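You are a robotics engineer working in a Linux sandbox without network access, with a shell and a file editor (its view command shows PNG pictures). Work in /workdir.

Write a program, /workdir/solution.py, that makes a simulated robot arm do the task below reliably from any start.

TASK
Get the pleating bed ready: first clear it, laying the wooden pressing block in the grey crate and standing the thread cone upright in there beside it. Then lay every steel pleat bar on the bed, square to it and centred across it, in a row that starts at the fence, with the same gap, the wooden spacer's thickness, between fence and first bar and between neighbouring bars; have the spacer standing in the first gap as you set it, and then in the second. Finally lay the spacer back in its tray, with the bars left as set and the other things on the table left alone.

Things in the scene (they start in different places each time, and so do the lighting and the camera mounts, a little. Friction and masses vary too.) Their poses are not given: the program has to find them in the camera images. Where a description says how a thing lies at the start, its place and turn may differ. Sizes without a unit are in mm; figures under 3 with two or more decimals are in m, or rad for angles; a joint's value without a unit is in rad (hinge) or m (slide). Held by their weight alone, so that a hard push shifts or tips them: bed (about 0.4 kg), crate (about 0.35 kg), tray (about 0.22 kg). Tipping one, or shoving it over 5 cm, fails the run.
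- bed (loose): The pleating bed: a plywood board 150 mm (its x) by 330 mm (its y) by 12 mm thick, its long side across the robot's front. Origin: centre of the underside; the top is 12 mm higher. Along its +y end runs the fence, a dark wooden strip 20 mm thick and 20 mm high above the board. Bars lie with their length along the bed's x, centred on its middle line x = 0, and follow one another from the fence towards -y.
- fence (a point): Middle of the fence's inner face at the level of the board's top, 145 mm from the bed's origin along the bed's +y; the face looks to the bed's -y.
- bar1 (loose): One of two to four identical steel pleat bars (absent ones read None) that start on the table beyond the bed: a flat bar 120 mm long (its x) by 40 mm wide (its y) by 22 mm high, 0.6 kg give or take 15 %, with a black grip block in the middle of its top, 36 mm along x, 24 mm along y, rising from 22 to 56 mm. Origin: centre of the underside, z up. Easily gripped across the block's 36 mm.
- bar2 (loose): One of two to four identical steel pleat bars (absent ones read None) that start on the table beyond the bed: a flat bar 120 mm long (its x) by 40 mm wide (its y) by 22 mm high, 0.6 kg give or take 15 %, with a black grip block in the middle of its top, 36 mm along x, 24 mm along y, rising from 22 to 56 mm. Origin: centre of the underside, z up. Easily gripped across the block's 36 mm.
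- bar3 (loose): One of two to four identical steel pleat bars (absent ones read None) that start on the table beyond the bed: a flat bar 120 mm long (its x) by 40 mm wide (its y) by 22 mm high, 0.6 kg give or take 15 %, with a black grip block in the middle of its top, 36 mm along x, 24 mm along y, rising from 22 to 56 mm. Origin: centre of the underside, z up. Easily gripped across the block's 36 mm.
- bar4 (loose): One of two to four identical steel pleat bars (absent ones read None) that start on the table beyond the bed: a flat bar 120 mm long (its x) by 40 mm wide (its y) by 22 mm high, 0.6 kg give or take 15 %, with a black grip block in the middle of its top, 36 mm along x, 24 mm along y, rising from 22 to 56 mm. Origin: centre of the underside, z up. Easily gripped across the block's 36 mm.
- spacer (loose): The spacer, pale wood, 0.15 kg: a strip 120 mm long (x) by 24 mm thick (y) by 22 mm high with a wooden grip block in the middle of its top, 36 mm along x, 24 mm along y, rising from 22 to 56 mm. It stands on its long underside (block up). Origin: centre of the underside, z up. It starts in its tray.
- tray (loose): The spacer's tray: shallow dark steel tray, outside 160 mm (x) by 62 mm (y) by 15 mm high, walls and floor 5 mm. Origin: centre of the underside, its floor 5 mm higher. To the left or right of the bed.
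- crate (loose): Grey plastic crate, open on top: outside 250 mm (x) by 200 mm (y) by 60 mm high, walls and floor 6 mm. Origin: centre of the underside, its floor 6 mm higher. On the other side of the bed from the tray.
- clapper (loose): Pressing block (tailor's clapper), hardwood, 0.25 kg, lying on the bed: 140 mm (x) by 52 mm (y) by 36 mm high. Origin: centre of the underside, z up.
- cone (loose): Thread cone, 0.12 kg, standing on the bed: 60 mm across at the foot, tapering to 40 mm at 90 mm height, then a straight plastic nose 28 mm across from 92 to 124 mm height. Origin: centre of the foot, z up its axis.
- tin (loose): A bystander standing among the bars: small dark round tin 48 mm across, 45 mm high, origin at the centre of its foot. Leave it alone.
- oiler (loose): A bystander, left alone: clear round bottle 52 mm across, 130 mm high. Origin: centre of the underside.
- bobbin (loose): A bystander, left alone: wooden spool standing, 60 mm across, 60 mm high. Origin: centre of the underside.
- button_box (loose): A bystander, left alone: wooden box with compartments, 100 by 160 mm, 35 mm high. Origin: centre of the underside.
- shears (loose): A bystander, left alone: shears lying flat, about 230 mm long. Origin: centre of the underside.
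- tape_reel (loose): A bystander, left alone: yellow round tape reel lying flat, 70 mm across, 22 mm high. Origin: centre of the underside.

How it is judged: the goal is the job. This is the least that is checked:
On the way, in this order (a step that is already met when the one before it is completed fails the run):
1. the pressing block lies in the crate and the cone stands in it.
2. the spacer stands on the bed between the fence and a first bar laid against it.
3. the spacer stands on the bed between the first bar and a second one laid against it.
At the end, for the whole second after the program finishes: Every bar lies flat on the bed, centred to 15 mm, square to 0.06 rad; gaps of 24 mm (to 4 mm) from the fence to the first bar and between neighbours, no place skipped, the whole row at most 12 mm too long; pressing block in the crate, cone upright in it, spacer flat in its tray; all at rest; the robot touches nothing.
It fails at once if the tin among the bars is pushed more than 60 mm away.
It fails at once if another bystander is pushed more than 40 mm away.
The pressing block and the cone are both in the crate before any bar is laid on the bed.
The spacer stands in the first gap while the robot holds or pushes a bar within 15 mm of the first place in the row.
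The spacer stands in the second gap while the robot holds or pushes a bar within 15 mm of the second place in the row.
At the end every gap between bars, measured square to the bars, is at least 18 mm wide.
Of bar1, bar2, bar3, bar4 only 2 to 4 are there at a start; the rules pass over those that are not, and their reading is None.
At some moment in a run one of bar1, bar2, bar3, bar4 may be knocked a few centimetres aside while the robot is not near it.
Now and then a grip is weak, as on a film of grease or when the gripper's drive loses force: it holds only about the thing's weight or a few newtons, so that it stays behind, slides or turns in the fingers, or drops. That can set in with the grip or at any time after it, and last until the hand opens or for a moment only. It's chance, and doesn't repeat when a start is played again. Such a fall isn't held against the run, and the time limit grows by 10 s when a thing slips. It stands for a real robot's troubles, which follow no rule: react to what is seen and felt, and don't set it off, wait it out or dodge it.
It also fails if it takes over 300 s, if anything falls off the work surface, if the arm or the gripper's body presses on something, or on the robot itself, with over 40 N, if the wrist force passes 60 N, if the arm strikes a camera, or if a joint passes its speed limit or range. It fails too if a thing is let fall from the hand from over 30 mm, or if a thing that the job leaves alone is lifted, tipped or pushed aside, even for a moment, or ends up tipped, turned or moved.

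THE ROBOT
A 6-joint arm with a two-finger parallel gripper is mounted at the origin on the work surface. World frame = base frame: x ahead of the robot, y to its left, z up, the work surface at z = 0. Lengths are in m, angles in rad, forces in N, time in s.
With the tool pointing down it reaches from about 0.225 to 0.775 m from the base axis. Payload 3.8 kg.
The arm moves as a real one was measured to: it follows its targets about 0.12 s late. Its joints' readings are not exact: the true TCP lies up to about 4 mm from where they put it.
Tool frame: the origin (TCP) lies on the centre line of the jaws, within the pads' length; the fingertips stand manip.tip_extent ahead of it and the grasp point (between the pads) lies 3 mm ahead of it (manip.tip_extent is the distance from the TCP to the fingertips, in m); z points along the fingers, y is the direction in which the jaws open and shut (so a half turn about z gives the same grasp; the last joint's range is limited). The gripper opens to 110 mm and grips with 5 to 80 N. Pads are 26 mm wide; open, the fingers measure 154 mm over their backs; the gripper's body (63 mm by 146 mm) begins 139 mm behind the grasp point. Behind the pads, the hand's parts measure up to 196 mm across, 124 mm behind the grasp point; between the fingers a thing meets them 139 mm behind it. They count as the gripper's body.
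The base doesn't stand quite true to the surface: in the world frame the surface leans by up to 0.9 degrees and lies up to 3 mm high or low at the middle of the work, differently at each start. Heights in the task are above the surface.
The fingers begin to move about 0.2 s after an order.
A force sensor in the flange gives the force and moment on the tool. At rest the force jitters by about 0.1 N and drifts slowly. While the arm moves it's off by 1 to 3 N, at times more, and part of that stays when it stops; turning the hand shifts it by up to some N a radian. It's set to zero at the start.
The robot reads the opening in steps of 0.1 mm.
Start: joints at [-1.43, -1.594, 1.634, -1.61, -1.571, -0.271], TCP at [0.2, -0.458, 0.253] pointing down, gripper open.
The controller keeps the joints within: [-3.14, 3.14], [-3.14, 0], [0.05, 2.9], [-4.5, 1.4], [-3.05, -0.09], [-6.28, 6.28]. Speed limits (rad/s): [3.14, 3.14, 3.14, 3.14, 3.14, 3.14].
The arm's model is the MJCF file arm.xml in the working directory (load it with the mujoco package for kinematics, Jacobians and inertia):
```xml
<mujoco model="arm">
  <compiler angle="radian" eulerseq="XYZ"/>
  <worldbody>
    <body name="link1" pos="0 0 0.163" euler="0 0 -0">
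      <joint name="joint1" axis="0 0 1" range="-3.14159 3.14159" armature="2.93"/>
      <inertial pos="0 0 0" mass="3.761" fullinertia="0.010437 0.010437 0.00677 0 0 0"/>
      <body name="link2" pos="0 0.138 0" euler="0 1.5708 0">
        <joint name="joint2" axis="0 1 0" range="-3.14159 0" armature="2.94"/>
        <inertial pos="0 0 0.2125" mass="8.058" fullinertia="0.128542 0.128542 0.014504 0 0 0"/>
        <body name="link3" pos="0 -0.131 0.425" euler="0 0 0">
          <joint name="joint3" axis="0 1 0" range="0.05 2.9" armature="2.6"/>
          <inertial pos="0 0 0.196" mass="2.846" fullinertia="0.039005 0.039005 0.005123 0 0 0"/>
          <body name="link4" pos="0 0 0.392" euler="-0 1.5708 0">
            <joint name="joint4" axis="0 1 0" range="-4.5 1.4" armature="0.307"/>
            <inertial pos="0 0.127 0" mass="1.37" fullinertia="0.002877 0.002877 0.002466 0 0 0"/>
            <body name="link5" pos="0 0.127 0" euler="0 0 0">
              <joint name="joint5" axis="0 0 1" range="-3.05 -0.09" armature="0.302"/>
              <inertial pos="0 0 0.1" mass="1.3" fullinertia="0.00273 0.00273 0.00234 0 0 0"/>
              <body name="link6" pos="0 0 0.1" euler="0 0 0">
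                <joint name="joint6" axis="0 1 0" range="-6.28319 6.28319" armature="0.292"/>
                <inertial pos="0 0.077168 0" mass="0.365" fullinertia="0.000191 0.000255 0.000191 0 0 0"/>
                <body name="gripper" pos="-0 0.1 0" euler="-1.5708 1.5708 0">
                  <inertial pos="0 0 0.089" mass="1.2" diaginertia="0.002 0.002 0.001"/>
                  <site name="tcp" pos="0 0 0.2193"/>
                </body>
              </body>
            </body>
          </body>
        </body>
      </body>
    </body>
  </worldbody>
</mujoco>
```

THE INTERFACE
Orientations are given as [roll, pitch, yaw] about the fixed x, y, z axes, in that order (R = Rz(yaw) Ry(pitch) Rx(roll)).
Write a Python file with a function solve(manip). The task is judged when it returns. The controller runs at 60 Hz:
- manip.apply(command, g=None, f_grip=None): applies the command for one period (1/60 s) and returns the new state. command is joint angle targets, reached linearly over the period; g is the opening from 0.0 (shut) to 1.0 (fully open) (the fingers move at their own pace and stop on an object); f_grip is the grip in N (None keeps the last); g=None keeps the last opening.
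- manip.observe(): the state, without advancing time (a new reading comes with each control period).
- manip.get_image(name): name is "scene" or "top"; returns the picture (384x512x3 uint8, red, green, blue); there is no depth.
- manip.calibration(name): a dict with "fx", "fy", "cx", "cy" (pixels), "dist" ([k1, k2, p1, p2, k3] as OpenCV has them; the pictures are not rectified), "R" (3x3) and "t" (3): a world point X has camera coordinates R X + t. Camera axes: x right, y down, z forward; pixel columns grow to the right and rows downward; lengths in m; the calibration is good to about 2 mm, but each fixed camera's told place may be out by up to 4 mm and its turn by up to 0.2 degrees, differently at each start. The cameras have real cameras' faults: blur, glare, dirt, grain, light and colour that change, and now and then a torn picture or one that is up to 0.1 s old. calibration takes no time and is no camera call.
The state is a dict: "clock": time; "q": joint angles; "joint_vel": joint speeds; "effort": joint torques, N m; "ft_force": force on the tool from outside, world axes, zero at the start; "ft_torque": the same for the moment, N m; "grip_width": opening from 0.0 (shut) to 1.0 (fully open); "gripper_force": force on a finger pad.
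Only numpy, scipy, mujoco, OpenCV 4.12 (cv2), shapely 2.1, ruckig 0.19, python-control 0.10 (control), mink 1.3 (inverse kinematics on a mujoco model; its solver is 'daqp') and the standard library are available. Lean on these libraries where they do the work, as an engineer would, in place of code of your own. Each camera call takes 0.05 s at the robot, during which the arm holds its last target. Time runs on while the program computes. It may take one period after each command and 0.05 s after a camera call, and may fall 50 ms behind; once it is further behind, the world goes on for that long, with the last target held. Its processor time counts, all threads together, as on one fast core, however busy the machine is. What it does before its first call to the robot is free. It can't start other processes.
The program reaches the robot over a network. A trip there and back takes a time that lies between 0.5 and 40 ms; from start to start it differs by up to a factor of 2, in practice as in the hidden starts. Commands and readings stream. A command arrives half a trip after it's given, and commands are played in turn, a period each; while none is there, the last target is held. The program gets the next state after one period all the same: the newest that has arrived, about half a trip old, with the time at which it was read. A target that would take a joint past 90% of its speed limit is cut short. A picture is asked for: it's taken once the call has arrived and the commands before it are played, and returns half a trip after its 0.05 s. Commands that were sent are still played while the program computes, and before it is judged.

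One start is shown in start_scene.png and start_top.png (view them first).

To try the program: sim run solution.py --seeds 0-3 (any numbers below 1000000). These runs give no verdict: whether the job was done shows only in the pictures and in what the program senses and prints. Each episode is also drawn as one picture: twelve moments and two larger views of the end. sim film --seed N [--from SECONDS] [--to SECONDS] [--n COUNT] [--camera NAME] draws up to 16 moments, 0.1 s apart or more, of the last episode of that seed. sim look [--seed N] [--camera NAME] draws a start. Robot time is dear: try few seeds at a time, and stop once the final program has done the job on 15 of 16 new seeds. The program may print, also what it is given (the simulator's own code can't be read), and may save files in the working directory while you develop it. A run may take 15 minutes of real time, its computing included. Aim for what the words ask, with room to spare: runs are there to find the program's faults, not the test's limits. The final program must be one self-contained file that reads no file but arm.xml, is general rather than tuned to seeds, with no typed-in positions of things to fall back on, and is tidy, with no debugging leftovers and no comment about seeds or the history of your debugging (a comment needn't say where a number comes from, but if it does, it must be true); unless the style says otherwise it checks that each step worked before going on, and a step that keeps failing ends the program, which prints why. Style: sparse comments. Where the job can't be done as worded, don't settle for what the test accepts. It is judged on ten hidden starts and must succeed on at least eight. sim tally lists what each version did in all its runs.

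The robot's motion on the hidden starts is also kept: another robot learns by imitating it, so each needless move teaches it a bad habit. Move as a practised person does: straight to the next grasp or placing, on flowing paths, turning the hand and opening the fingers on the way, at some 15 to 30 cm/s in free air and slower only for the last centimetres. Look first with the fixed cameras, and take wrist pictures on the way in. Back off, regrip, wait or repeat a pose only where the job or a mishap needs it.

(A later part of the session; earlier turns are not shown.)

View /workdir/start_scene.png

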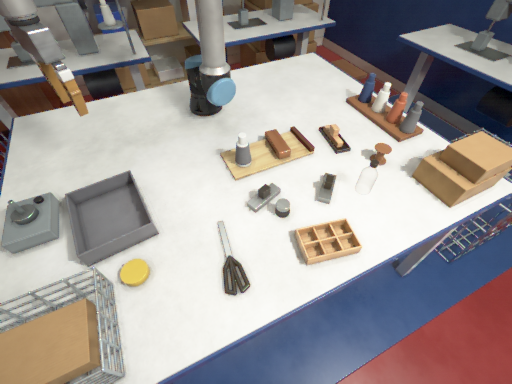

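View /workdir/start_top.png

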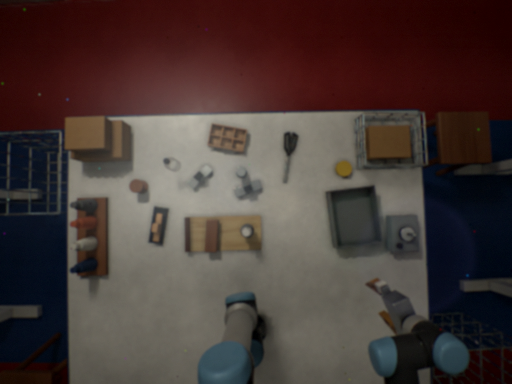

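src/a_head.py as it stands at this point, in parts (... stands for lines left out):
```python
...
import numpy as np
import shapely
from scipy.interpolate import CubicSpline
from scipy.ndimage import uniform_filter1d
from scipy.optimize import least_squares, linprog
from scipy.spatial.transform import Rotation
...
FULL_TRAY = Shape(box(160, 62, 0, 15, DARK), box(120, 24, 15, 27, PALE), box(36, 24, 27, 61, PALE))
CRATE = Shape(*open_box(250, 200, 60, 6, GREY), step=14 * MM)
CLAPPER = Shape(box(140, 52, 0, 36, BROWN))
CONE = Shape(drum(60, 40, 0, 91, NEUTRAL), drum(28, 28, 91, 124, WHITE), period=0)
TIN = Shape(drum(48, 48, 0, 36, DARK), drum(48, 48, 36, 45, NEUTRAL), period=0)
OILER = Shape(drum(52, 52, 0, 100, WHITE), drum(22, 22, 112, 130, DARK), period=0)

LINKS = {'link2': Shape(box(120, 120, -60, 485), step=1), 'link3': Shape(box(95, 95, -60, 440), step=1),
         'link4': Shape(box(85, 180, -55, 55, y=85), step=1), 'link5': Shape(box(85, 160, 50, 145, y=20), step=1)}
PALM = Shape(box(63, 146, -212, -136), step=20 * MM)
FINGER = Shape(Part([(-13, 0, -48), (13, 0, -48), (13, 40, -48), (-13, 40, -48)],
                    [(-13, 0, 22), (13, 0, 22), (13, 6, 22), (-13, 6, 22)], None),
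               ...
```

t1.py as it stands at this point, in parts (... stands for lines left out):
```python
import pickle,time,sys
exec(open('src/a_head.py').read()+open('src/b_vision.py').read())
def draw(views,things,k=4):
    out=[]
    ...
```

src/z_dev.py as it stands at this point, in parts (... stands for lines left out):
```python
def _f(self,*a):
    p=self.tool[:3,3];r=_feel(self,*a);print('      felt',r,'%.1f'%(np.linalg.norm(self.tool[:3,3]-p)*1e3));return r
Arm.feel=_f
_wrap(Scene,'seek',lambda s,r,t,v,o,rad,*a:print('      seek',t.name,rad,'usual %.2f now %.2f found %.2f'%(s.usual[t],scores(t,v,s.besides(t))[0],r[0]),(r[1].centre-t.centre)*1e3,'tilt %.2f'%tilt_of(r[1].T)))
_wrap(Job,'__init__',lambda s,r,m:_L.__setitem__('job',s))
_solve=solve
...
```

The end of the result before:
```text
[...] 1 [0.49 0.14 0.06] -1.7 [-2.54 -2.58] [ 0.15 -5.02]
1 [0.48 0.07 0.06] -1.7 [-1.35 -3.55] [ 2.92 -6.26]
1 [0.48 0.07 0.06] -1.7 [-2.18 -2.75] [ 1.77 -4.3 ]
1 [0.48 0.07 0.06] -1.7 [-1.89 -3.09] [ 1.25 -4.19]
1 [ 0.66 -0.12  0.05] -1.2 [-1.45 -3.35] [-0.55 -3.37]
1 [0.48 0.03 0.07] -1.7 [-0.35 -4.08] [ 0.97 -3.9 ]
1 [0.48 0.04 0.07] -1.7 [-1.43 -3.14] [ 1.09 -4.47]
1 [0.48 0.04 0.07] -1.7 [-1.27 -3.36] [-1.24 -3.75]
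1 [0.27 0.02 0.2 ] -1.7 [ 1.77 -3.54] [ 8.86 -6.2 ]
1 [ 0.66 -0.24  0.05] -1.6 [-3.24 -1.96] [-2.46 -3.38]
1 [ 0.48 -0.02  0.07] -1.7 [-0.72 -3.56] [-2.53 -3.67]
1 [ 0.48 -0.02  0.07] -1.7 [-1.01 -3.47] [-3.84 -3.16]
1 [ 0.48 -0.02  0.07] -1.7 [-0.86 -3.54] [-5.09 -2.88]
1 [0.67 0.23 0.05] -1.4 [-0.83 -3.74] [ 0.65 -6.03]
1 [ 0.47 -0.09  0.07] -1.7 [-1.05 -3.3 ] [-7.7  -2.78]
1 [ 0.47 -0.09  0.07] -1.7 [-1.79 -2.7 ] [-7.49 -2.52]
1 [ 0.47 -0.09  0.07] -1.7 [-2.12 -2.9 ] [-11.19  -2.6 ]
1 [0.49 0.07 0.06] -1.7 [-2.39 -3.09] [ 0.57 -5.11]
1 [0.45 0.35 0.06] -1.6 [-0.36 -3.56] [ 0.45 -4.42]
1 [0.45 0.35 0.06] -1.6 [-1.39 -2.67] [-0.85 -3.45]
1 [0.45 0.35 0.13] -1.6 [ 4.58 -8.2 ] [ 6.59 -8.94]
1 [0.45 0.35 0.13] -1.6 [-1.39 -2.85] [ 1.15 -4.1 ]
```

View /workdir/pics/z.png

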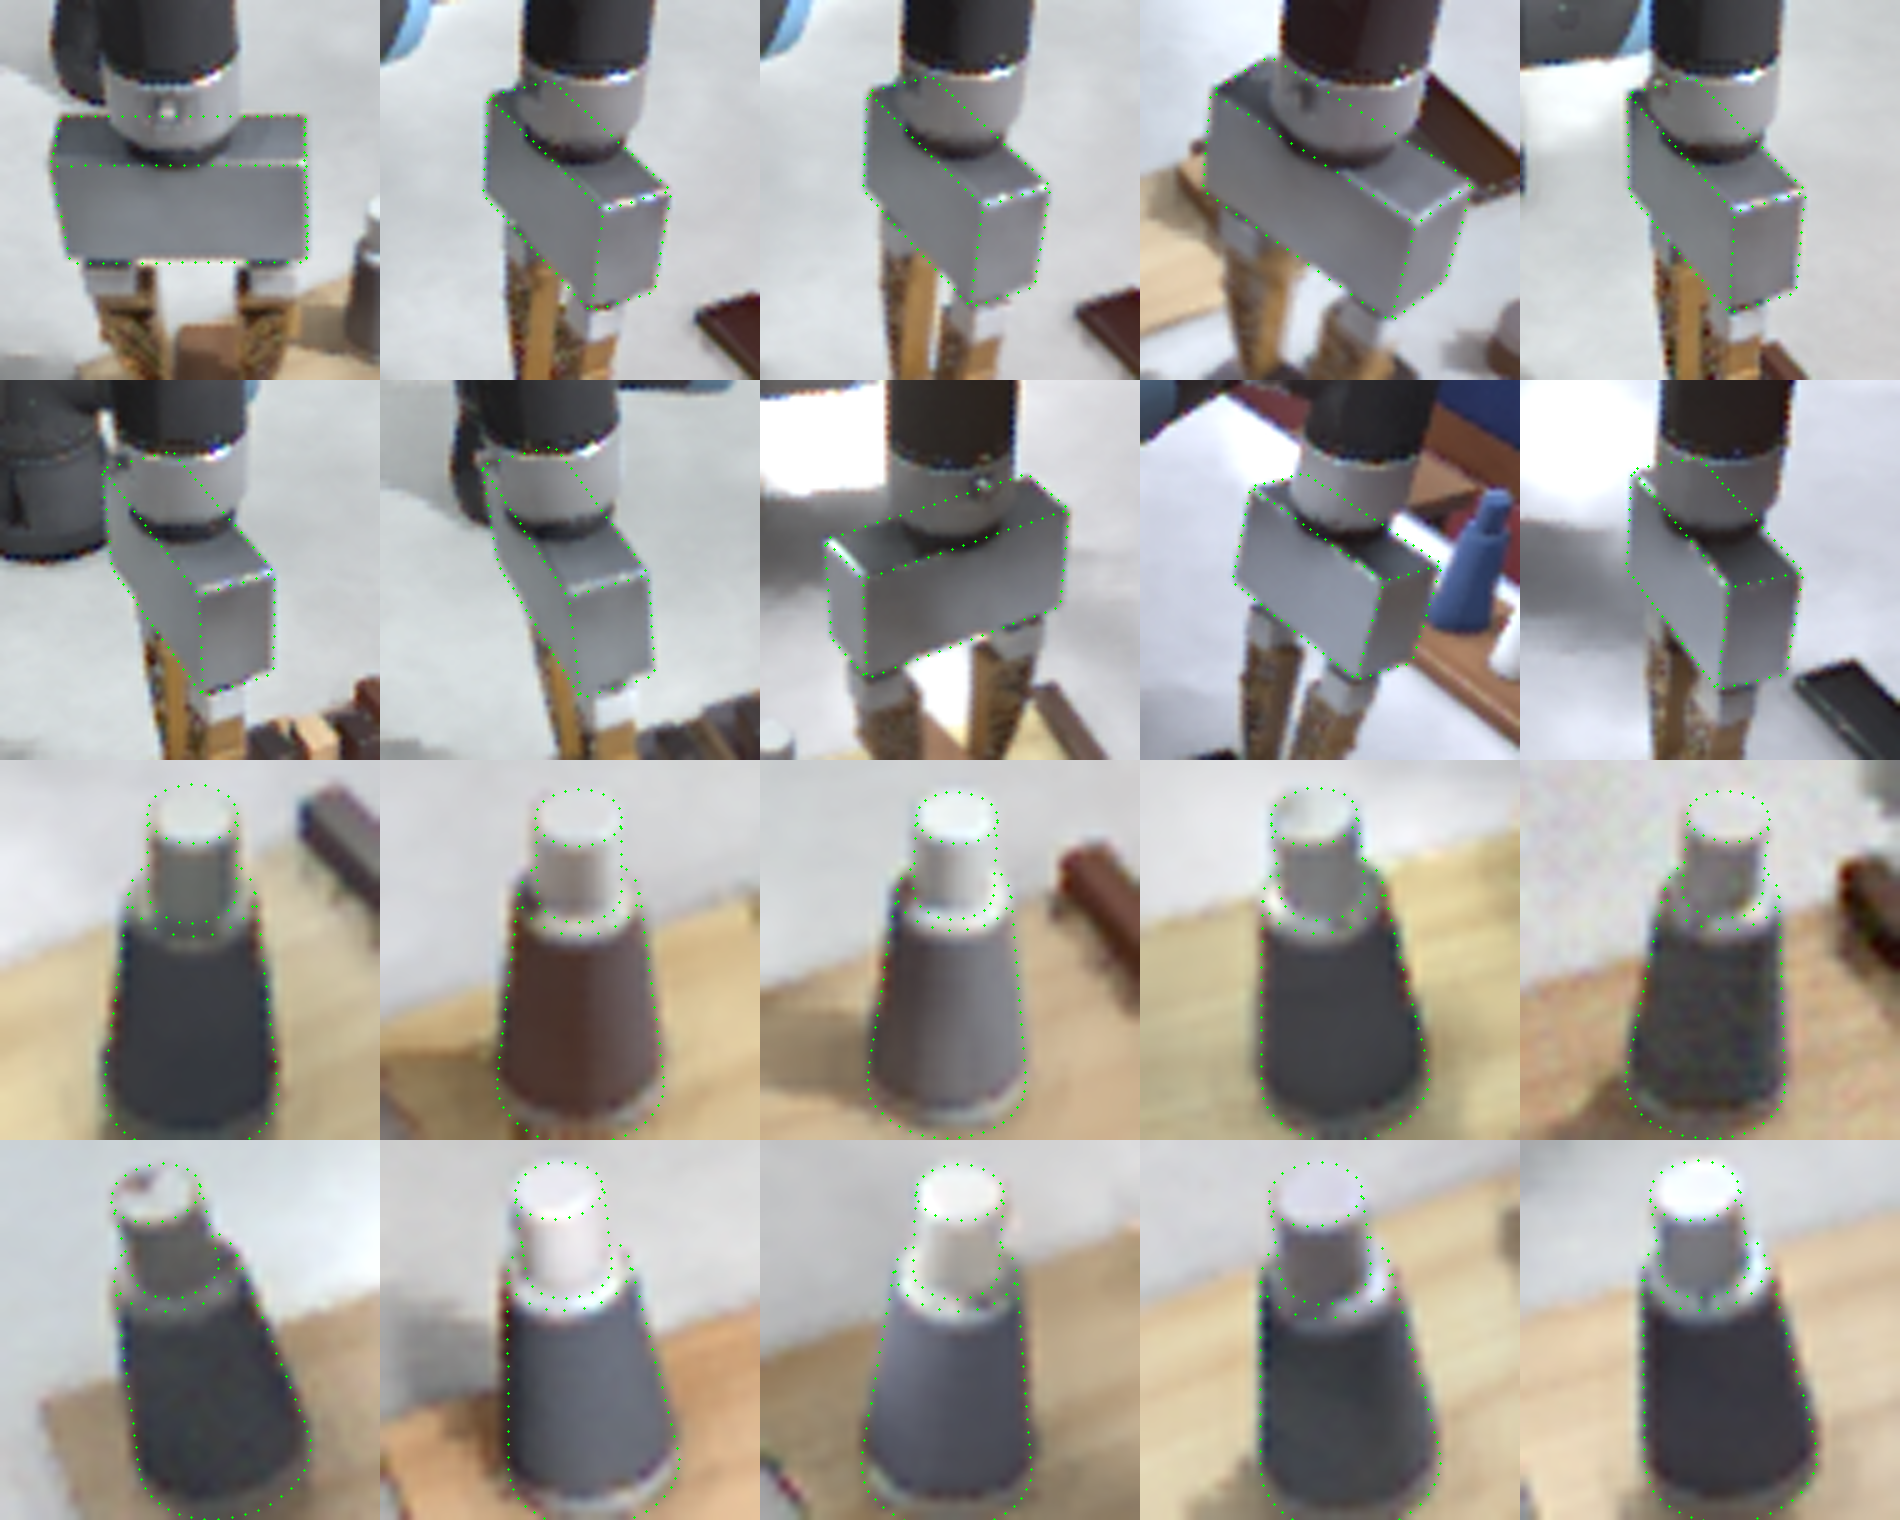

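```bash
cd /workdir; cat > ed.py <<'E'
class F:
    def __init__(s,p): s.p='/workdir/src/'+p;s.s=open(s.p).read()
    def r(s,a,b):
        assert a in s.s,a
        s.s=s.s.replace(a,b);return s
    def cut(s,a,b,new):
        i=s.s.index(a);j=s.s.index(b,i+1) if b else len(s.s);s.s=s.s[:i]+new+s.s[j:];return s
    def w(s): open(s.p,'w').write(s.s)
E
python - <<'E'
from ed import F
f=F('a_head.py')
f.r("CONE = Shape(drum(60, 40, 0, 91, NEUTRAL), drum(28, 28, 91, 124, WHITE), period=0)","CONE = Shape(drum(60, 60, 0, 5), drum(60, 40, 5, 89, NEUTRAL), drum(28, 28, 89, 124, WHITE), period=0)")
f.r("PALM = Shape(box(63, 146, -212, -136), step=20 * MM)","PALM = Shape(box(47, 143.5, -209.5, -137.5), step=8 * MM)")
f.r("'link5': Shape(box(85, 160, 50, 145, y=20), step=1)}","'link5': Shape(box(85, 110, 50, 145, y=-5), step=1),\n         'gripper': Shape(drum(78, 78, -50, 4), step=1)}")
f.w()
f=F('b_vision.py')
f.cut("def sighting","def block_contrast",'''def snap(thing, views, others):
    """The thing moved onto the edges that show within a centimetre or so."""
    shifts = level(grid((0, 0), 0.012, 0.002))
    merit = scores(thing, views, others, shifts, 120) * (1 - 12 * np.linalg.norm(shifts, axis=1))
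    return refine(thing.at(nudged(thing.T, shifts[merit.argmax()])), views, others, reaches=(1.4, 1, 0.8))


def sightings(views, things, scenery):
    """For each thing, the pixel of its centre as each camera alone sees it."""
    marks = {thing: [] for thing in things}
    for thing, view in product(things, views):
        others = [other for other in scenery if other is not thing]
        marks[thing].append(view.camera.project(polish(snap(thing, [view], others), [view], others, rounds=4).centre))
    return marks


def align_cameras(cameras, marks):
    """Correct the cameras and the table's lean so that both cameras agree about the sighted things.

    Leaves cameras and things in the table frame, and returns that frame's pose in the world.
    """
    centres, pixels = np.array([thing.centre for thing in marks]), np.array(list(marks.values()))
    doubt = np.array([[0.35 if thing.shape in (CRATE, CLAPPER) else 0.18] for thing in marks])
    middle = flat(*centres.mean(0)[:2])

    def unpack(x):
        table = middle @ pose(x[0] * 2 * MM * UP, (*x[1:3] * 0.008, 0)) @ np.linalg.inv(middle)
        mounts = [pose(e[:3] * 2.3 * MM, e[3:] * 0.002) @ camera.told @ table
                  for camera, e in zip(cameras, x[3:15].reshape(2, 6))]
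        return table, mounts, level(x[15:].reshape(-1, 2) * MM)

    def residuals(x):
        _, mounts, shifts = unpack(x)
        misses = [(camera.project(centres + shifts, T) - pixels[:, i]) / doubt
                  for i, (camera, T) in enumerate(zip(cameras, mounts))]
        return np.concatenate([np.ravel(misses), x[:15]])

    table, mounts, shifts = unpack(least_squares(residuals, np.zeros(15 + 2 * len(marks)), loss='soft_l1',
                                                 f_scale=1.5, ftol=1e-3, x_scale=10).x)
    for camera, T in zip(cameras, mounts):
        camera.T = T
    for thing, shift in zip(marks, shifts):
        thing.T = nudged(thing.T, shift)
    return table


''')
f.r("""        self.T = np.eye(4)
        self.T[:3, :3], self.T[:3, 3] = calibration['R'], calibration['t']
""","""        self.T = self.told = np.vstack([np.c_[calibration['R'], calibration['t']], (0, 0, 0, 1)])
""")
f.r('''    def match(self''','''    def exposure(self, thing):
        """The share of the thing's edges that the robot doesn't hide."""
        return self.edges(thing, [])[2]

    def match(self''')
f.w()
f=F('c_arm.py')
f.cut("    def body(self)","    def step",'''    def body(self):
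        """The robot's parts as they hide things, with the fingers anywhere in a small travel."""
        hand = hand_at(self.tool, self.opening + 0.01) + hand_at(self.tool, self.opening - 0.026)[:2]
        return hand + [Thing(name, shape, self.frame(name, 'body')) for name, shape in LINKS.items()]

''')
f.r("        readings = deque([self.state['q']], maxlen=3)\n","        summit = np.argmax([self.forward(q)[2, 3] for q in targets[::4]]) * 4\n        readings = deque([self.state['q']], maxlen=3)\n")
f.r("            if np.linalg.norm(jolt) > 20 or (s[-1] - s[i] < creep + 0.06 and jolt[2] > touch + noise):","            landing = i > summit + 8 and s[-1] - s[i] < creep + 0.06\n            if np.linalg.norm(jolt) > 20 or (landing and jolt[2] > touch + noise):")
f.w()
f=F('d_job.py')
f.cut("        views = self.look(frames=3)","    def besides",'''        self.hand_doubt = np.eye(3) * (3 * MM) ** 2
        views = self.look(frames=3)
        furniture = self.find_furniture(views)
        marks = sightings(views, furniture, furniture)
        align_cameras(self.cameras, marks)
        self.bars, self.bystanders = self.find_bars(views, furniture)
        self.things = furniture + self.bars + self.bystanders
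        arm.table = align_cameras(self.cameras, marks | sightings(views, self.bars, self.things))
        self.bed, self.crate, self.tray, self.clapper, self.cone = furniture
        self.spacer, self.tray.shape = Thing('spacer', SPACER, self.tray.T @ flat(z=TRAY_FLOOR)), TRAY
        self.things.append(self.spacer)
        self.movable = [self.clapper, self.cone, self.spacer, *self.bars]
        for thing in self.movable:
            thing.T = polish(thing, views, self.besides(thing), rounds=3).T

    def look(self, frames=1):
        robot = self.arm.body()
        return [View(camera, [self.manip.get_image(camera.name) for _ in range(frames)], robot)
                for camera in self.cameras[::-1]][::-1]

    def locate_hand(self, view):
        """Shift the table frame so that the arm's readings put the palm where the camera sees it."""
        body = self.arm.body()
        palm = next(part for part in body if part.shape is PALM)
        view = View(view.camera, view.frames, [part for part in body if part.name in LINKS])
        miss = refine(palm, [view], axes=SLIDING, reaches=(2.5, 2, 1.5, 1, 1)).centre - palm.centre
        across = null_space([view.camera.eye - palm.centre]).T
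        weight = np.linalg.inv(across @ self.hand_doubt @ across.T + np.eye(2) * (0.6 * MM) ** 2)
        if miss @ across.T @ weight @ across @ miss < 25:
            gain = self.hand_doubt @ across.T @ weight @ across
            self.arm.table = self.arm.table @ pose(-gain @ miss)
            self.hand_doubt -= gain @ self.hand_doubt
        self.hand_doubt += np.eye(3) * (0.4 * MM) ** 2

''')
f.cut("    def find_furniture","    def ground",'''    @staticmethod
    def find_furniture(views):
        def find(name, shape, places, yaws=None):
            fits = search(name, shape, views, places, yaws=yaws, count=2)
            if not fits or fits[0][0] < 0.12:
                raise Mishap(f"the {name} can't be seen")
            return fits[0][1]

        bed = find('bed', BED, level(grid((0.5, 0), (0.2, 0.24), 0.01)), np.arange(-0.42, 0.43, 0.07))
        on_bed = transform(bed.T, level(grid((0, 0), (0.07, 0.15), 0.005), BED_TOP))
        xy, bed_y = grid((0.45, 0), (0.24, 0.6), 0.012), bed.T[1, 3]
        crate = find('crate', CRATE, level(xy[np.abs(xy[:, 1] - bed_y) > 0.24]))
        xy = grid((0.45, 0), (0.24, 0.6), 0.005)
        xy = xy[(xy[:, 1] - bed_y) * np.sign(bed_y - crate.T[1, 3]) > 0.18]
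        tray = find('tray', FULL_TRAY, likely(views[0], level(xy), PALE, 0.05))
        return [bed, crate, tray, find('pressing block', CLAPPER, on_bed), find('cone', CONE, on_bed)]

    @staticmethod
    def find_bars(views, furniture):
        """The bars, and the two bystanders among them that paths must mind."""
        xy = clear_of(grid((furniture[0].T[0, 3] + 0.2, 0), (0.2, 0.5), 0.004), furniture, 0.012)
        places = level(xy[np.linalg.norm(xy, axis=1) < REACH])
        fits = search('bar', BAR, views, likely(views[0], places, DARK, 0.03), furniture, count=12)
        fits = apart([(score * np.sqrt(np.prod([max(block_contrast(bar, view), 0) for view in views])), bar)
                      for score, bar in fits], 4)
        bars = [bar for rank, (merit, bar) in enumerate(fits) if merit > (0.05 if rank < 2 else 0.09)]
        if len(bars) < 2:
            raise Mishap('fewer than two bars can be seen')
        places = level(clear_of(xy, bars, 0.02))
        return bars, [thing for name, shape, height in (('tin', TIN, 0), ('oiler', OILER, 0.12))
                      for _, thing in search(name, shape, views, likely(views[0], places, DARK, height), count=3)[:1]]

''')
f.cut("    def review","    def seek",'''    def review(self, views, lost=()):
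        """Follow the things that the robot doesn't hide; returns those not found, of which some may be `lost`."""
        doubtful = dict.fromkeys(lost, 0.0)
        for thing in self.besides(*self.bystanders, *lost):
            exposure, others = views[0].exposure(thing), self.besides(thing, *lost)
            if exposure < 0.7:
                continue
            near = snap(thing, views[:1], others)
            score = scores(near, views, others)[0]
            if score < CONVINCING:
                doubtful[thing] = score
            if score > PLAUSIBLE and exposure > 0.85:
                self.update(thing, near, views, others)
        for thing, score in list(doubtful.items()):
            others = self.besides(*doubtful)
            best, found = self.seek(thing, views, others, 0.08, [np.eye(4)], PLANAR)
            if best > max(1.4 * score, 0.4 if thing in lost else 0.27) and views[0].exposure(found) > 0.7:
                thing.T = polish(found, views, others).T
            elif score < PLAUSIBLE:
                continue
            del doubtful[thing]
        return [thing for thing in doubtful if thing in self.movable]

    def update(self, thing, near, views, others):
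        if thing in self.movable or np.abs(near.corners - thing.corners).max() > 3 * MM:
            near = polish(near, views, others, rounds=3)
        if thing in self.movable or np.abs(near.corners - thing.corners).max() > 3 * MM:
            thing.T = near.T

''')
f.r("if best[0] > 0.85 * self.usual[thing]:","if best[0] > 0.42:").r("self.usual[thing], thing.T = best[0], polish(","thing.T = polish(")
f.r("REACH = 0.8\n","REACH = 0.8\nPLAUSIBLE, CONVINCING = 0.15, 0.3\n")
f.r("        self.hand_doubt = np.eye(2) * (3 * MM) ** 2\n","")
f.r("        self.gauged = []\n","        self.gauged = 0\n        self.fence_y = FENCE_Y\n").r("len(self.gauged)","self.gauged")
f.r("        return self.gauged[0] + BAR_WIDTH / 2 + GAP if self.gauged else FENCE_Y","        return self.fence_y")
f.r("""                set_down(thing, self.pick(thing, goal))
                self.release(thing)
""","""                turn = self.pick(thing, goal)
                _, due, goal, set_down = self.next_step() or step
                if due is thing:
                    set_down(thing, goal @ turn)
                self.release(thing)
""").r("            label, thing, goal, set_down = step","            label, thing, goal, _ = step")
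f.r("                self.abandon(thing)\n                self.take_stock()","                self.abandon(thing)\n                self.take_stock([thing])")
f.r("                self.withdraw()\n                self.take_stock()","                self.take_stock()")
f.cut("    def bar_is_set","    def spacer_is_in",'''    def bar_is_set(self, k):
        along = (3.5 if k < 2 else 2.5) * MM
        return k < len(self.row) and self.gauged > min(k, 1) and self.lies_at(self.row[k], k, along, 0.05)

''')
f.cut("    def pick","    def put",'''    def pick(self, thing, goal):
        """Grip the thing, looking round as the fingers close; returns the turn of the goal that suits the grip."""
        arm, force = self.arm, GRIPS[thing.shape].force
        grasp, width, opening, end = self.choose_grasp(thing, goal)
        target = thing.T @ grasp
        if arm.move(self.route(target, opening), arrival=0.04, touch=5, opening=opening):
            if np.linalg.norm(arm.tool[:3, 3] - target[:3, 3]) > 8 * MM:
                raise Mishap(f'the hand met something on its way to the {thing.name}')
            arm.shift(3 * MM * UP)
        arm.step(opening=0, force=force)
        arm.wait(0.13)
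        self.look_round(thing)
        arm.wait(1, lambda: arm.state['gripper_force'] > 0.7 * force or arm.opening < width - 8 * MM)
        arm.step()
        if abs(arm.opening + PAD_SQUASH - width) > (7 if thing.shape is CONE else 3.5) * MM:
            raise Mishap(f'the fingers did not close properly on the {thing.name}')
        self.in_hand, arm.held_width = relative(arm.tool, thing.T), arm.opening
        self.in_hand[1, 3] = 0
        return relative(goal, end)

''')
f.r("arrival=0.014","arrival=0.012").r("STAND_OFF = 9 * MM","STAND_OFF, PAD_SQUASH = 7 * MM, 2 * MM")
f.cut("        hover = 0.6","    def let_go",'''        if away:
            arm.shift(0.6 * MM * UP - away * (STAND_OFF - 3.5 * MM * by_touch) * towards_fence, arrival=0.012)
        if by_touch and not arm.feel(towards_fence, 10 * MM):
            raise Mishap(f'the {thing.name} found nothing to lie against')
        if by_touch and thing is not scene.spacer:
            self.gauged = max(self.gauged, k + 1)

''')
f.cut("    def release","    # Mishaps",'''    def release(self, thing):
        is_open = self.let_go(thing)
        missing = self.look_round(thing)
        self.arm.wait(1, is_open)
        if missing:
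            self.take_stock()

    def look_round(self, between_fingers):
        scene = self.scene
        views = scene.look()
        scene.locate_hand(views[0])
        if between_fingers is scene.cone and scene.crate.outline.contains(scene.cone.outline):
            scene.bed.T = polish(scene.bed, views, scene.besides(scene.bed), rounds=4).T
        missing = scene.review(views, skip=[between_fingers])
        if self.gauged and between_fingers is scene.spacer and self.spacer_is_in(0) and self.bar_is_set(0):
            self.fence_y = self.on_bed(self.row[0])[1] + BAR_WIDTH / 2 + GAP
        return missing

''')
f.r("views, lost=()):","views, lost=(), skip=()):").r("self.besides(*self.bystanders, *lost):","self.besides(*self.bystanders, *lost, *skip):")
f.cut("    def withdraw","    def stand_back","")
f.cut("    def take_stock","def persist",'''    def take_stock(self, lost=()):
        """Lift the hand clear and check on everything, standing back only if something can't be found."""
        arm, scene = self.arm, self.scene

        def look_everywhere():
            self.stand_back()
            views = scene.look(frames=3)
            scene.recover(views, scene.review(views, missing))

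        if arm.tool[2, 3] < 0.13:
            arm.shift((0.14 - arm.tool[2, 3]) * UP)
        arm.wait(0.35 if lost else 0.1)
        missing = scene.review(scene.look(), lost)
        if missing:
            persist(look_everywhere)


''')
f.w()
F('a_head.py').r("from scipy.ndimage","from scipy.linalg import null_space\nfrom scipy.ndimage").w()
f=F('z_dev.py').cut("_sih=","_put=",'''_lh=Scene.locate_hand
def _s(self,v):
    a=self.arm.tool[:3,3];_lh(self,v);print('      hand',(self.arm.tool[:3,3]-a)*1e3,end='')
Scene.locate_hand=_s
_rv=Scene.review
def _r(self,v,*a,**k):
    B=[t.T for t in self.things];r=_rv(self,v,*a,**k)
    print('  ',*['%s%d'%(t.name[:4],i)+str(np.r_[(t.T-T)[:2,3]*1e3,100*wrap(yaw_of(t.T)-yaw_of(T),np.pi)].round(1)) for i,(t,T) in enumerate(zip(self.things,B)) if abs(t.corners-t.at(T).corners).max()>.0012],*['MISSING '+t.name for t in r]);return r
Scene.review=_r
''').r("'usual %.2f now %.2f found %.2f'%(s.usual[t],","'now %.2f found %.2f'%(").w()
E
python - <<'E'
from ed import F
f=F('d_job.py')
f.r('''        if away:
            arm.shift(0.6 * MM * UP - away * (STAND_OFF - 3.5 * MM * by_touch) * towards_fence, arrival=0.012)
        if by_touch and not arm.feel(towards_fence, 10 * MM):
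            raise Mishap(f'the {thing.name} found nothing to lie against')
''','''        if away:
            arm.shift(0.6 * MM * UP)
        if spacer_behind:
            arm.shift(-away * STAND_OFF * towards_fence, arrival=0.012)
        if by_touch and not arm.feel(towards_fence, STAND_OFF):
            raise Mishap(f'the {thing.name} found nothing to lie against')
''').w()
f=F('c_arm.py')
f.r("def feel(self, direction, reach):","def feel(self, direction, distance):").r("        targets, _ = self.timed(line(self.tool, nudged(self.tool, reach * direction)), 0.006, reach)\n","        beyond = 7 * MM\n        path = line(self.tool, nudged(self.tool, (distance + beyond) * direction))\n        targets, _ = self.timed(path, 0.006, beyond + 2 * MM, acceleration=0.06)\n")
f.r("def timed(self, poses, arrival, creep):","def timed(self, poses, arrival, creep, acceleration=ACCELERATION):").r("2 * ACCELERATION * s","2 * acceleration * s").w()
E
./go.sh 0,4,14,22 || ./go.sh 0
```

```text
seed 0: ran (99.12 s, 21.33 s of it while the program computed)
  peaks (forces smoothed over 0.04 s; joint_speed as a share of its limit): {'wrist_N': 10.29, 'joint_speed': 0.56}
  printed:
      0.0 s: putting the pressing block in the crate
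          hand [ 0.4  -1.96 -1.73]      seek bar 0.08 now 0.28 found 0.25 [3.85 1.27 0.  ] tilt 0.00
       bed0[ 1.2 -1.   3.6] crat1[-1.9  1.2 -2.2] tray2[ 3.9 -0.7 -1.5] bar5[ 0.5  0.7 -0.9] bar8[-0.9  1.1 -1.5]
          touch dz 1.4 w 50.3
          hand [-0.74  0.59 -1.17]      seek bar 0.08 now 0.29 found 0.27 [-0.37  2.45  0.  ] tilt 0.00
       bed0[-1.7  1.6  0.9] bar5[-0.2 -0.8  1.2]
      9.8 s: putting the cone in the crate
          hand [-0.43 -0.39 -0.22]      seek bar 0.08 now 0.28 found 0.25 [4.34 1.28 0.  ] tilt 0.00
          seek spacer 0.08 now 0.29 found 0.29 [-0.88 -0.11  0.  ] tilt 0.00
       pres3[-1.9  2.  -0.9]
          touch dz 0.8 w 25.4
          hand [ 0.14 -0.11  0.15]      seek bar 0.08 now 0.30 found 0.29 [-0.5   2.32  0.  ] tilt 0.00
      
     15.4 s: standing the spacer in gap 1
          hand [2.28 0.61 1.25]      seek bar 0.08 now 0.26 found 0.24 [3.32 1.92 0.  ] tilt 0.00
       pres3[ 0.9 -0.3  2.1] cone4[-3.1  1.3 -0. ]
          touch dz 0.5 w 34.2
          felt True 9.4
          hand [-0.23 -0.13  0.01]      seek bar 0.08 now 0.29 found 0.27 [-1.52  2.49  0.  ] tilt 0.00
       pres3[-1.   0.8 -3.1]
     23.4 s: setting bar 1
          hand [-0.19 -0.14 -0.21]      seek spacer 0.08 now 0.18 found 0.21 [ -8.   -22.34  -0.48] tilt 0.00
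       pres3[ 1.1 -0.7  0.7] bar6[ 0.4 -0.7  1.6] spac11[ 1.3 -1.3 -1.2]
     26.1 s: it slipped out of the fingers
          seek bar 0.08 now 0.16 found 0.31 [  3.22   1.89 -78.58] tilt 0.00
          seek spacer 0.08 now 0.19 found 0.22 [ 10.82 -31.95  -0.48] tilt 0.00
       pres3[-0.6 -0.3  1. ] MISSING bar
          seek bar 0.08 now 0.10 found 0.33 [  2.94   2.01 -78.58] tilt 0.00
          seek bar 0.08 now 0.20 found 0.33 [ 75.07 -74.79   0.  ] tilt 0.00
          seek spacer 0.08 now 0.27 found 0.26 [-1.61  0.7  -0.48] tilt 0.00
       MISSING bar
          seek bar 0.12 now 0.10 found 0.33 [  3.     1.94 -78.65] tilt 0.03
          seek bar 0.1 now 0.10 found 0.30 [  4.26  -0.15 -69.09] tilt 0.27
          seek bar 0.35 now 0.10 found 0.33 [  3.     1.94 -78.65] tilt 0.03
     29.6 s: setting bar 1
          hand [-0.26 -0.05  0.06]      seek spacer 0.08 now 0.23 found 0.28 [ -7.4  -22.51  -0.48] tilt 0.00
       bar6[ 0.5 -0.3  1.7]
          touch dz 3.3 w 34.2
          felt True 4.3
          hand [ 0.07  0.07 -0.18]      seek bar 0.08 now 0.29 found 0.28 [-0.62  2.23  0.  ] tilt 0.00
      
     41.4 s: standing the spacer in gap 2
          hand [ 0.01 -0.11 -0.1 ]      seek bar 0.08 now 0.29 found 0.27 [-0.44  2.52  0.  ] tilt 0.00
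       bar5[0.2 0.3 1.7] bar7[1.1 0.8 5.8]
          hand [-0.   -0.01 -0.  ]      seek bar 0.08 now 0.29 found 0.26 [ 3.5  -2.02  0.  ] tilt 0.00
       bar6[ 1.3  0.9 -2.6]
     43.4 s: setting bar 1
          hand [-0.08 -0.08  0.07]      seek bar 0.08 now 0.27 found 0.26 [-0.57  2.24  0.  ] tilt 0.00
       bar5[-0.4 -0.1  3.6] bar6[-1.1 -0.6  1.4] bar8[ 0.5 -0.2  1.3]
          touch dz 0.3 w 33.6
          felt True 9.6
          hand [ 0.03 -0.02 -0.05]      seek bar 0.08 now 0.28 found 0.27 [ 4.58 -2.28  0.  ] tilt 0.00
       bar5[-0.2 -0.2 -2.9]
     48.3 s: standing the spacer in gap 2
          hand [-0.01 -0.02 -0.01]      seek bar 0.08 now 0.28 found 0.27 [-0.71  2.54  0.  ] tilt 0.00
       bar6[ 1.2  0.5 -2.3] bar7[ 2.6 -0.6 -0.4]
          touch dz 0.9 w 34.3
          felt True 5.2
          hand [ 0.03  0.   -0.04]      seek bar 0.08 now 0.30 found 0.29 [-0.51  2.38  0.  ] tilt 0.00
       bar6[-1.5 -0.5  1.5]
     52.7 s: setting bar 2
          hand [ 0.13 -1.71  0.67]      seek bar 0.08 now 0.02 found 0.36 [-71.11   9.51  -0.12] tilt 0.00
          seek bar 0.08 now 0.29 found 0.27 [-0.47  2.5   0.  ] tilt 0.00
       bar5[ 1.4 -0.4 -0.3] bar7[-69.9   7.7   3. ]
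          hand [-0.25 -0.69  0.23]      seek bar 0.08 now 0.29 found 0.27 [-0.62  2.4   0.  ] tilt 0.00
          seek spacer 0.08 now 0.28 found 0.28 [-0.22  0.56 -0.49] tilt 0.00
      
     55.6 s: setting bar 1
          hand [ 0.81  0.93 -0.09]      seek bar 0.08 now 0.29 found 0.27 [-0.57  2.37  0.  ] tilt 0.00
          seek spacer 0.08 now 0.21 found 0.21 [-2.19  0.73 -0.49] tilt 0.00
       spac11[2.3 0.3 1. ]
          touch dz 0.2 w 33.8
          hand [ 0.42  0.31 -0.16]      seek bar 0.08 now 0.29 found 0.28 [-0.64  2.39  0.  ] tilt 0.00
          seek spacer 0.08 now 0.23 found 0.23 [-2.18  0.25 -0.49] tilt 0.00
      
     60.9 s: setting bar 2
          hand [-0.22 -1.15  0.42]      seek bar 0.08 now 0.30 found 0.28 [-0.54  2.51  0.  ] tilt 0.00
          seek spacer 0.08 now 0.28 found 0.30 [-3.24  0.74 -0.49] tilt 0.00
       bar7[ 1.2  0.3 -0.9]
          touch dz 0.8 w 33.6
          felt True 3.4
          hand [0.32 0.64 0.18]      seek bar 0.08 now 0.27 found 0.11 [18.48 51.1  -0.6 ] tilt 0.00
          seek bar 0.08 now 0.29 found 0.28 [-0.4   2.46  0.  ] tilt 0.00
       pres3[-0.9  0.2 -0.6] bar5[-1.   0.2 -3. ]
     66.7 s: setting bar 2
          hand [0.04 0.15 0.09]      seek bar 0.08 now 0.29 found 0.28 [-0.3   2.51  0.  ] tilt 0.00
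      
          touch dz 0.4 w 33.6
          felt True 4.0
          hand [0.04 0.11 0.03]      seek bar 0.08 now 0.28 found 0.26 [ 4.25 -1.86  0.  ] tilt 0.00
      
     70.3 s: setting bar 3
          hand [-0.03 -1.05  0.83]      seek bar 0.08 now 0.30 found 0.28 [-0.62  2.45  0.  ] tilt 0.00
          seek spacer 0.08 now 0.23 found 0.18 [  7.65 -69.69  -0.49] tilt 0.00
       bar6[ 0.6  3.2 -0.9] spac11[-0.3  2.5  0.9]
          touch dz 0.6 w 33.8
          hand [ 0.15  0.24 -0.02]      seek bar 0.08 now 0.29 found 0.28 [-0.5   2.46  0.  ] tilt 0.00
          seek spacer 0.08 now 0.20 found 0.21 [-2.81  0.95 -0.49] tilt 0.00
       pres3[-0.5  0.9 -1.3]
     75.6 s: setting bar 4
          hand [0.97 0.04 0.35]      seek spacer 0.08 now 0.21 found 0.22 [-2.23  1.33 -0.49] tilt 0.00
       bar5[-1.3  0.8 -0.5] spac11[-0.3 -0.4 -1.7]
          touch dz 1.6 w 33.8
          hand [-0.11  0.37 -0.11]      seek spacer 0.08 now 0.23 found 0.15 [20.12 74.71 -0.49] tilt 0.00
      
     81.6 s: laying the spacer in its tray
          hand [-0.04 -0.01  0.06]   pres3[ 0.6 -0.1  0.9] bar6[-1.  -0.1 -3.4] bar8[-2.5  2.8  1.8]
          hand [ 0.21 -0.02 -0.31]      seek bar 0.08 now 0.30 found 0.31 [-0.46  0.78 -0.1 ] tilt 0.00
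       bar6[-1.  -0.2  1.4]
     83.8 s: laying the spacer in its tray
          hand [-0.08 -0.04  0.07]   bar6[ 1.2 -0.  -0.1]
          hand [ 0.14  0.03 -0.15]   bar6[-1.2 -1.  -2.3]
     85.2 s: setting bar 3
          hand [-0.08 -0.02  0.12]      seek spacer 0.08 now 0.18 found 0.18 [ 64.69 -51.32  -0.49] tilt 0.00
       bar8[0.4 0.3 1.4] spac11[-0.6  0.1 -2.3]
          touch dz 0.4 w 33.8
          hand [ 0.08 -0.03 -0.1 ]      seek bar 0.08 now 0.28 found 0.28 [ 2.28  9.6  -0.1 ] tilt 0.00
          seek spacer 0.08 now 0.18 found 0.15 [ 68.61 -10.97  -0.49] tilt 0.00
       spac11[ 0.2 -0.3  3.7]
     88.2 s: setting bar 4
          hand [-0.17  0.26  0.11]      seek bar 0.08 now 0.28 found 0.29 [-2.72  1.   -0.1 ] tilt 0.00
          seek spacer 0.08 now 0.22 found 0.25 [-2.9   1.06 -0.49] tilt 0.00
       bar6[1.9 1.2 2.9]
          touch dz 0.4 w 33.8
          hand [ 0.17  0.08 -0.24]      seek bar 0.08 now 0.28 found 0.29 [-2.92  1.26 -0.1 ] tilt 0.00
          seek spacer 0.08 now 0.22 found 0.23 [-2.18  1.19 -0.49] tilt 0.00
       bar5[-2.5 -1.  -1. ]
     91.4 s: laying the spacer in its tray
          hand [-0.3  -0.1  -0.05]   pres3[ 0.9 -0.6 -0.5] bar5[0.6 0.3 2.5] bar6[-1.1  0.1 -1.6] bar8[-2.8 -0.3 -1.4]
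          touch dz 0.3 w 34.4
          hand [0.98 0.13 0.55]   bar6[-0.7  0.1  2.7]
          seek spacer 0.08 now 0.27 found 0.29 [-2.05  2.33  0.  ] tilt 0.00
       bar6[-0.  -0.4 -1.5] spac11[ 1.6 -0.9 -3.3]
    The pleating bed is ready.
      END scene gaps [20.29 25.05 25.66 23.15] x [ 0.41 -3.07 -4.61 -4.73] yaw% [-0.27 -0.36  0.88 -0.13] bed [ 1.35 -0.53] -0.001
      END top gaps [19.2  25.75 26.82 23.23] x [-0.38 -2.3  -3.34 -3.58] yaw% [ 1.16 -0.42 -3.07 -2.3 ] bed [ 0.61 -0.04] 0.005
seed 4: ran (59.15 s, 7.56 s of it while the program computed)
  peaks (forces smoothed over 0.04 s; joint_speed as a share of its limit): {'wrist_N': 9.75, 'joint_speed': 0.49}
  printed:
      0.0 s: putting the pressing block in the crate
          hand [-1.88 -3.32  0.25]   crat1[-3.2 -0.2 -0.7] tray2[-6.7  0.7 -1.1]
          touch dz 0.4 w 50.5
          hand [-1.05  0.69 -0.74]  
      9.5 s: putting the cone in the crate
          hand [-0.28 -0.27 -0.47]   pres3[-4.   2.1  1. ]
          touch dz 0.1 w 25.5
          hand [-0.08  0.01  0.11]  
     14.5 s: standing the spacer in gap 1
          hand [1.35 0.2  0.6 ]   cone4[-1.9 -0.4  0. ]
          touch dz 0.3 w 34.4
          felt True 7.1
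          hand [-0.17 -0.06  0.09]  
     22.0 s: setting bar 1
          hand [-0.16 -0.26 -0.2 ]  
     24.4 s: it slipped out of the fingers
          seek bar 0.08 now 0.00 found 0.46 [  7.64   2.2  -81.62] tilt 0.00
       bar8[10.2  1.1 -1.5]
     25.2 s: setting bar 1
          hand [-0.01 -0.15 -0.13]  
          touch dz 0.7 w 33.8
          felt True 6.0
          hand [ 0.03  0.16 -0.03]  
     30.2 s: standing the spacer in gap 2
          hand [-0.1  -0.02  0.2 ]   bar8[ 0.3  1.6 -1.9]
          touch dz 0.8 w 34.4
          felt True 5.8
          hand [ 0.06 -0.04 -0.12]  
     34.6 s: setting bar 2
          hand [ 0.07 -0.33  0.12]   bar8[ 0.8 -1.2  4.7]
          touch dz 0.7 w 33.8
          felt True 7.4
          hand [ 0.02 -0.03 -0.19]  
     40.5 s: setting bar 3
          hand [ 0.   -0.36  0.31]      seek spacer 0.08 now 0.27 found 0.27 [-2.07  0.53 -0.48] tilt 0.00
       bar6[-0.1  0.6 -1.2] bar8[ 0.   0.7 -2.1] spac11[ 0.4  0.4 -2.3]
          touch dz 0.8 w 33.8
          hand [ 0.1   0.11 -0.17]      seek spacer 0.08 now 0.27 found 0.27 [-2.18  0.42 -0.48] tilt 0.00
      
     45.8 s: setting bar 4
          hand [0.64 0.02 0.13]      seek spacer 0.08 now 0.24 found 0.25 [  7.36 -64.51  -0.48] tilt 0.00
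       bar7[-0.4  1.1 -1.3] spac11[-0.3 -0.4  1.6]
          touch dz 0.8 w 33.8
          hand [-0.19  0.17  0.32]      seek spacer 0.08 now 0.29 found 0.30 [-2.31  0.92 -0.48] tilt 0.00
       bar8[-0.6  0.5 -1.2] spac11[ 0.1  0.4 -1.8]
     51.5 s: laying the spacer in its tray
          hand [-0.1  -0.13 -0.02]   bar5[-0.9  1.4 -1. ]
          touch dz 0.7 w 34.4
          hand [0.59 0.19 0.26]  
      
    The pleating bed is ready.
      END scene gaps [24.81 24.3  22.54 22.59] x [-0.41 -1.12 -1.23 -2.4 ] yaw% [-0.63 -1.99 -1.63 -1.2 ] bed [0.64 1.16] 0.003
      END top gaps [23.95 24.35 22.57 22.51] x [-1.6  -1.55 -0.52 -0.99] yaw% [ 0.63 -1.23 -0.1  -0.83] bed [1.38 0.96] -0.003
seed 14: ran (62.98 s, 6.3 s of it while the program computed)
  peaks (forces smoothed over 0.04 s; joint_speed as a share of its limit): {'wrist_N': 13.02, 'joint_speed': 0.6}
  printed:
      0.0 s: putting the pressing block in the crate
          hand [-1.07 -1.79  0.54]   tray2[-4.2  1.2  1.6]
          touch dz -4.9 w 50.5
          hand [ 1.34 -0.58  2.36]   spac11[-0.5 -0.7  0.9]
      9.6 s: putting the cone in the crate
          hand [-0.2  -0.16  0.73]  
          touch dz -3.2 w 25.5
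          hand [-0.23 -0.06  0.1 ]      seek pressing block 0.08 now 0.18 found 0.28 [  8.04 -25.93   0.  ] tilt 0.00
      
     15.4 s: standing the spacer in gap 1
          hand [-2.36  2.29 -1.45]   pres3[ 6.3 -4.9  3.1] cone4[ 1.5 -2.  -0. ]
          touch dz -1.3 w 34.4
          felt True 8.8
          hand [-0.2  -0.16 -0.21]  
     23.7 s: setting bar 1
          hand [-0.4  -0.27 -0.28]  
          touch dz -0.3 w 33.9
          felt True 7.7
          hand [ 0.09  0.08 -0.1 ]  
     29.1 s: standing the spacer in gap 2
          hand [-0.13 -0.1   0.09]   bar6[ 1.  -0.5  1.2]
          touch dz 1.3 w 34.3
          felt True 8.3
          hand [-0.17  0.26  0.31]  
     33.8 s: setting bar 2
          hand [ 0.37 -0.1  -0.25]   spac11[ 1.6 -1.   0.8]
          touch dz 1.2 w 33.9
          felt True 6.6
          hand [-0.13  0.09  0.19]   pres3[ 1.2 -0.3  0.4]
     39.4 s: setting bar 3
          hand [ 0.17  0.1  -0.27]   bar6[ 0.1  0.2 -3.2] bar8[0.3 0.9 0.8] spac11[-0.7  0.6 -3.2]
          touch dz -1.9 w 34.0
          hand [ 0.14 -0.3  -0.66]   pres3[-0.7 -0.3 -1. ] bar6[-0.1 -1.   4.6]
     44.5 s: setting bar 4
          hand [-0.38  0.01  0.15]   pres3[ 0.7 -0.5 -2.5] bar5[-0.7 -0.7 -0.9] bar6[ 0.2  1.2 -3. ]
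          touch dz 3.6 w 33.9
          hand [-0.04 -0.19  0.16]   pres3[-1.1  1.2  3.9]
     50.5 s: laying the spacer in its tray
          hand [-0.27  0.1   0.52]   bar7[-0.7 -0.7 -1.9]
          touch dz 1.9 w 34.4
          hand [-0.28  0.62 -0.58]      seek bar 0.08 now 0.01 found 0.45 [-27.14  23.28  -0.19] tilt 0.00
       pres3[-0.1  1.7  0. ] bar6[-27.5  24.2  -2. ]
     55.3 s: setting bar 1
          hand [-0.15 -0.02  0.12]   spac11[-0.5  1.2  0.5]
          touch dz 0.7 w 34.0
          hand [-0.16 -0.1   0.02]  
       cone4[ 1.3 -1.  -0. ] bar6[ 1.  -1.2 -0.9]
    The pleating bed is ready.
      END scene gaps [25.22 22.73 24.76 23.45] x [ 3.61  1.81  0.2  -0.16] yaw% [ 0.11 -1.93 -1.02 -2.27] bed [-1.28 -0.2 ] 0.006
      END top gaps [27.09 21.14 25.44 24.25] x [ 0.6  -1.46 -1.03 -1.16] yaw% [ 3.82 -1.28 -0.54 -2.65] bed [0.92 1.84] 0.002
seed 22: ran (76.36 s, 14.03 s of it while the program computed)
  peaks (forces smoothed over 0.04 s; joint_speed as a share of its limit): {'wrist_N': 11.82, 'joint_speed': 0.33}
  printed:
      0.0 s: putting the pressing block in the crate
          hand [-1.11 -1.23  0.79]  
          touch dz -1.5 w 50.2
          hand [-1.42  0.94 -1.35]  
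      9.3 s: putting the cone in the crate
          hand [-0.56 -0.39 -0.81]   pres3[1.1 8.  0.7]
          touch dz -1.3 w 25.5
          hand [-0.52  0.32 -0.27]  
     14.4 s: standing the spacer in gap 1
          hand [1.59 0.28 1.07]   cone4[-0.4  2.3  0. ] bar7[-0.5  0.5  1.4] bar8[-0.4 -0.4  2.1]
          touch dz -1.1 w 34.2
          felt True 6.2
          hand [-0.27 -0.37 -0.07]  
     22.2 s: setting bar 1
          hand [-0.48 -0.77 -0.11]  
          touch dz 0.3 w 33.8
          felt True 0.7
          hand [ 0.1   0.13 -0.16]  
     27.1 s: setting bar 1
          hand [-0.35 -0.11  0.58]  
          touch dz 0.6 w 33.5
          felt True 5.1
          hand [-0.05  0.25  0.29]  
     30.7 s: standing the spacer in gap 2
          hand [-0.17 -0.13  0.09]   bar5[ 1.9  2.3 -1.2]
          touch dz 0.4 w 34.2
          felt True 5.4
          hand [ 0.26  0.1  -0.35]  
     35.1 s: setting bar 2
          hand [-0.45 -0.09  0.1 ]      seek bar 0.08 now 0.26 found 0.26 [ 0.22  0.4  -0.1 ] tilt 0.00
       bar5[-0.  -0.9  1.7]
          touch dz 0.4 w 33.6
          felt True 7.1
          hand [-0.05 -0.06  0.16]  
     41.4 s: setting bar 3
          hand [-0.51 -0.17 -0.49]      seek spacer 0.08 now 0.25 found 0.25 [-1.42  1.27 -0.49] tilt 0.00
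       bar6[ 1.9  1.7 -0.8] spac11[ 3.4  1.2 -2.4]
          touch dz -1.4 w 33.5
          hand [ 0.27  0.22 -1.11]      seek bar 0.08 now 0.25 found 0.20 [-0.42  0.22 -0.1 ] tilt 0.00
          seek spacer 0.08 now 0.24 found 0.23 [ 1.69  2.24 -0.49] tilt 0.00
       spac11[-0.   0.2  2.4]
     47.2 s: setting bar 4
          hand [-0.03  0.1   0.39]      seek bar 0.08 now 0.28 found 0.24 [ 0.05 -0.25 -0.1 ] tilt 0.00
          seek spacer 0.08 now 0.22 found 0.22 [ 2.25  2.27 -0.49] tilt 0.00
       bar5[-0.9  0.6 -3.3] bar6[ 1.7 -0.5  0.1] bar8[ 2.6  3.3 -0.7]
          hand [0.06 0.03 0.03]      seek bar 0.08 now 0.27 found 0.22 [-0.11 -0.12 -0.1 ] tilt 0.00
          seek spacer 0.08 now 0.23 found 0.22 [ 1.62  2.37 -0.49] tilt 0.00
      
     50.7 s: setting bar 3
          hand [ 0.06  0.14 -0.28]      seek bar 0.08 now 0.26 found 0.20 [-0.35 -0.3  -0.1 ] tilt 0.00
          seek spacer 0.08 now 0.24 found 0.23 [ 2.06  2.09 -0.49] tilt 0.00
       crat1[-2.2  0.2 -0.7] bar7[-0.8 -1.5 -3.3] spac11[-0.2  0.4 -1.5]
          touch dz 0.1 w 33.5
          hand [ 0.29  0.   -0.51]      seek bar 0.08 now 0.28 found 0.21 [-0.47 -0.18 -0.1 ] tilt 0.00
          seek spacer 0.08 now 0.24 found 0.23 [ 1.65  2.83 -0.49] tilt 0.00
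      
     55.3 s: setting bar 4
          hand [ 0.   -0.01 -0.03]      seek spacer 0.08 now 0.23 found 0.25 [ 2.51  2.32 -0.49] tilt 0.00
       bar8[ 2.2 -0.2 -2.6]
          touch dz -1.7 w 33.5
          hand [ 0.07  0.02 -0.15]      seek spacer 0.08 now 0.23 found 0.22 [ 1.56  3.12 -0.49] tilt 0.00
      
     61.4 s: laying the spacer in its tray
          hand [-0.17 -0.    0.27]   bar7[2.5 3.6 2.1]
          hand [ 0.22  0.06 -0.27]  
     63.7 s: setting bar 4
          hand [-0.18  0.02  0.23]      seek bar 0.08 now 0.27 found 0.28 [ 0.01 -0.3  -0.15] tilt 0.00
          seek spacer 0.08 now 0.25 found 0.23 [-0.33  1.11 -0.49] tilt 0.00
       bar6[ 0.5  0.6 -1.2] spac11[ 4.4  0.1 -0.6]
          touch dz 0.1 w 33.5
          hand [ 0.2   0.01 -0.29]      seek bar 0.08 now 0.26 found 0.25 [ -1.98 -63.65  -0.1 ] tilt 0.00
          seek bar 0.08 now 0.25 found 0.25 [-1.02  0.22 -0.15] tilt 0.00
          seek spacer 0.08 now 0.26 found 0.24 [-0.28  1.35 -0.49] tilt 0.00
       bar5[-0.4  0.5 -1.5]
     67.7 s: laying the spacer in its tray
          hand [-0.15  0.01  0.2 ]   bar7[ 2.8 -0.3  0.6]
          touch dz 2.2 w 34.0
          hand [1.36 0.18 0.88]      seek bar 0.08 now 0.26 found 0.26 [ 0.36  0.56 -0.1 ] tilt 0.00
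       bar5[-0.3 -0.5  1.2] bar6[-1.6 -0.6 -0.9]
          seek bar 0.08 now 0.25 found 0.29 [ -1.65 -63.65  -0.1 ] tilt 0.00
          seek bar 0.08 now 0.29 found 0.29 [-0.13 -0.3  -0.15] tilt 0.00
       spac11[ 2.2 -1.   0.3]
    The pleating bed is ready.
      END scene gaps [23.59 23.22 23.64 24.23] x [1.17 1.99 2.26 3.1 ] yaw% [-1.45 -1.57 -3.21  0.52] bed [-0.58 -0.34] -0.000
      END top gaps [24.85 23.81 24.11 23.86] x [1.35 0.41 1.71 1.92] yaw% [ 2.34 -0.58  0.84 -1.13] bed [0.92 0.33] -0.005
seed 0 drawn, picture: /workdir/pics/film_56_0.png
seed 4 drawn, picture: /workdir/pics/film_56_4.png
seed 14 drawn, picture: /workdir/pics/film_56_14.png
seed 22 drawn, picture: /workdir/pics/film_56_22.png
4 run
```

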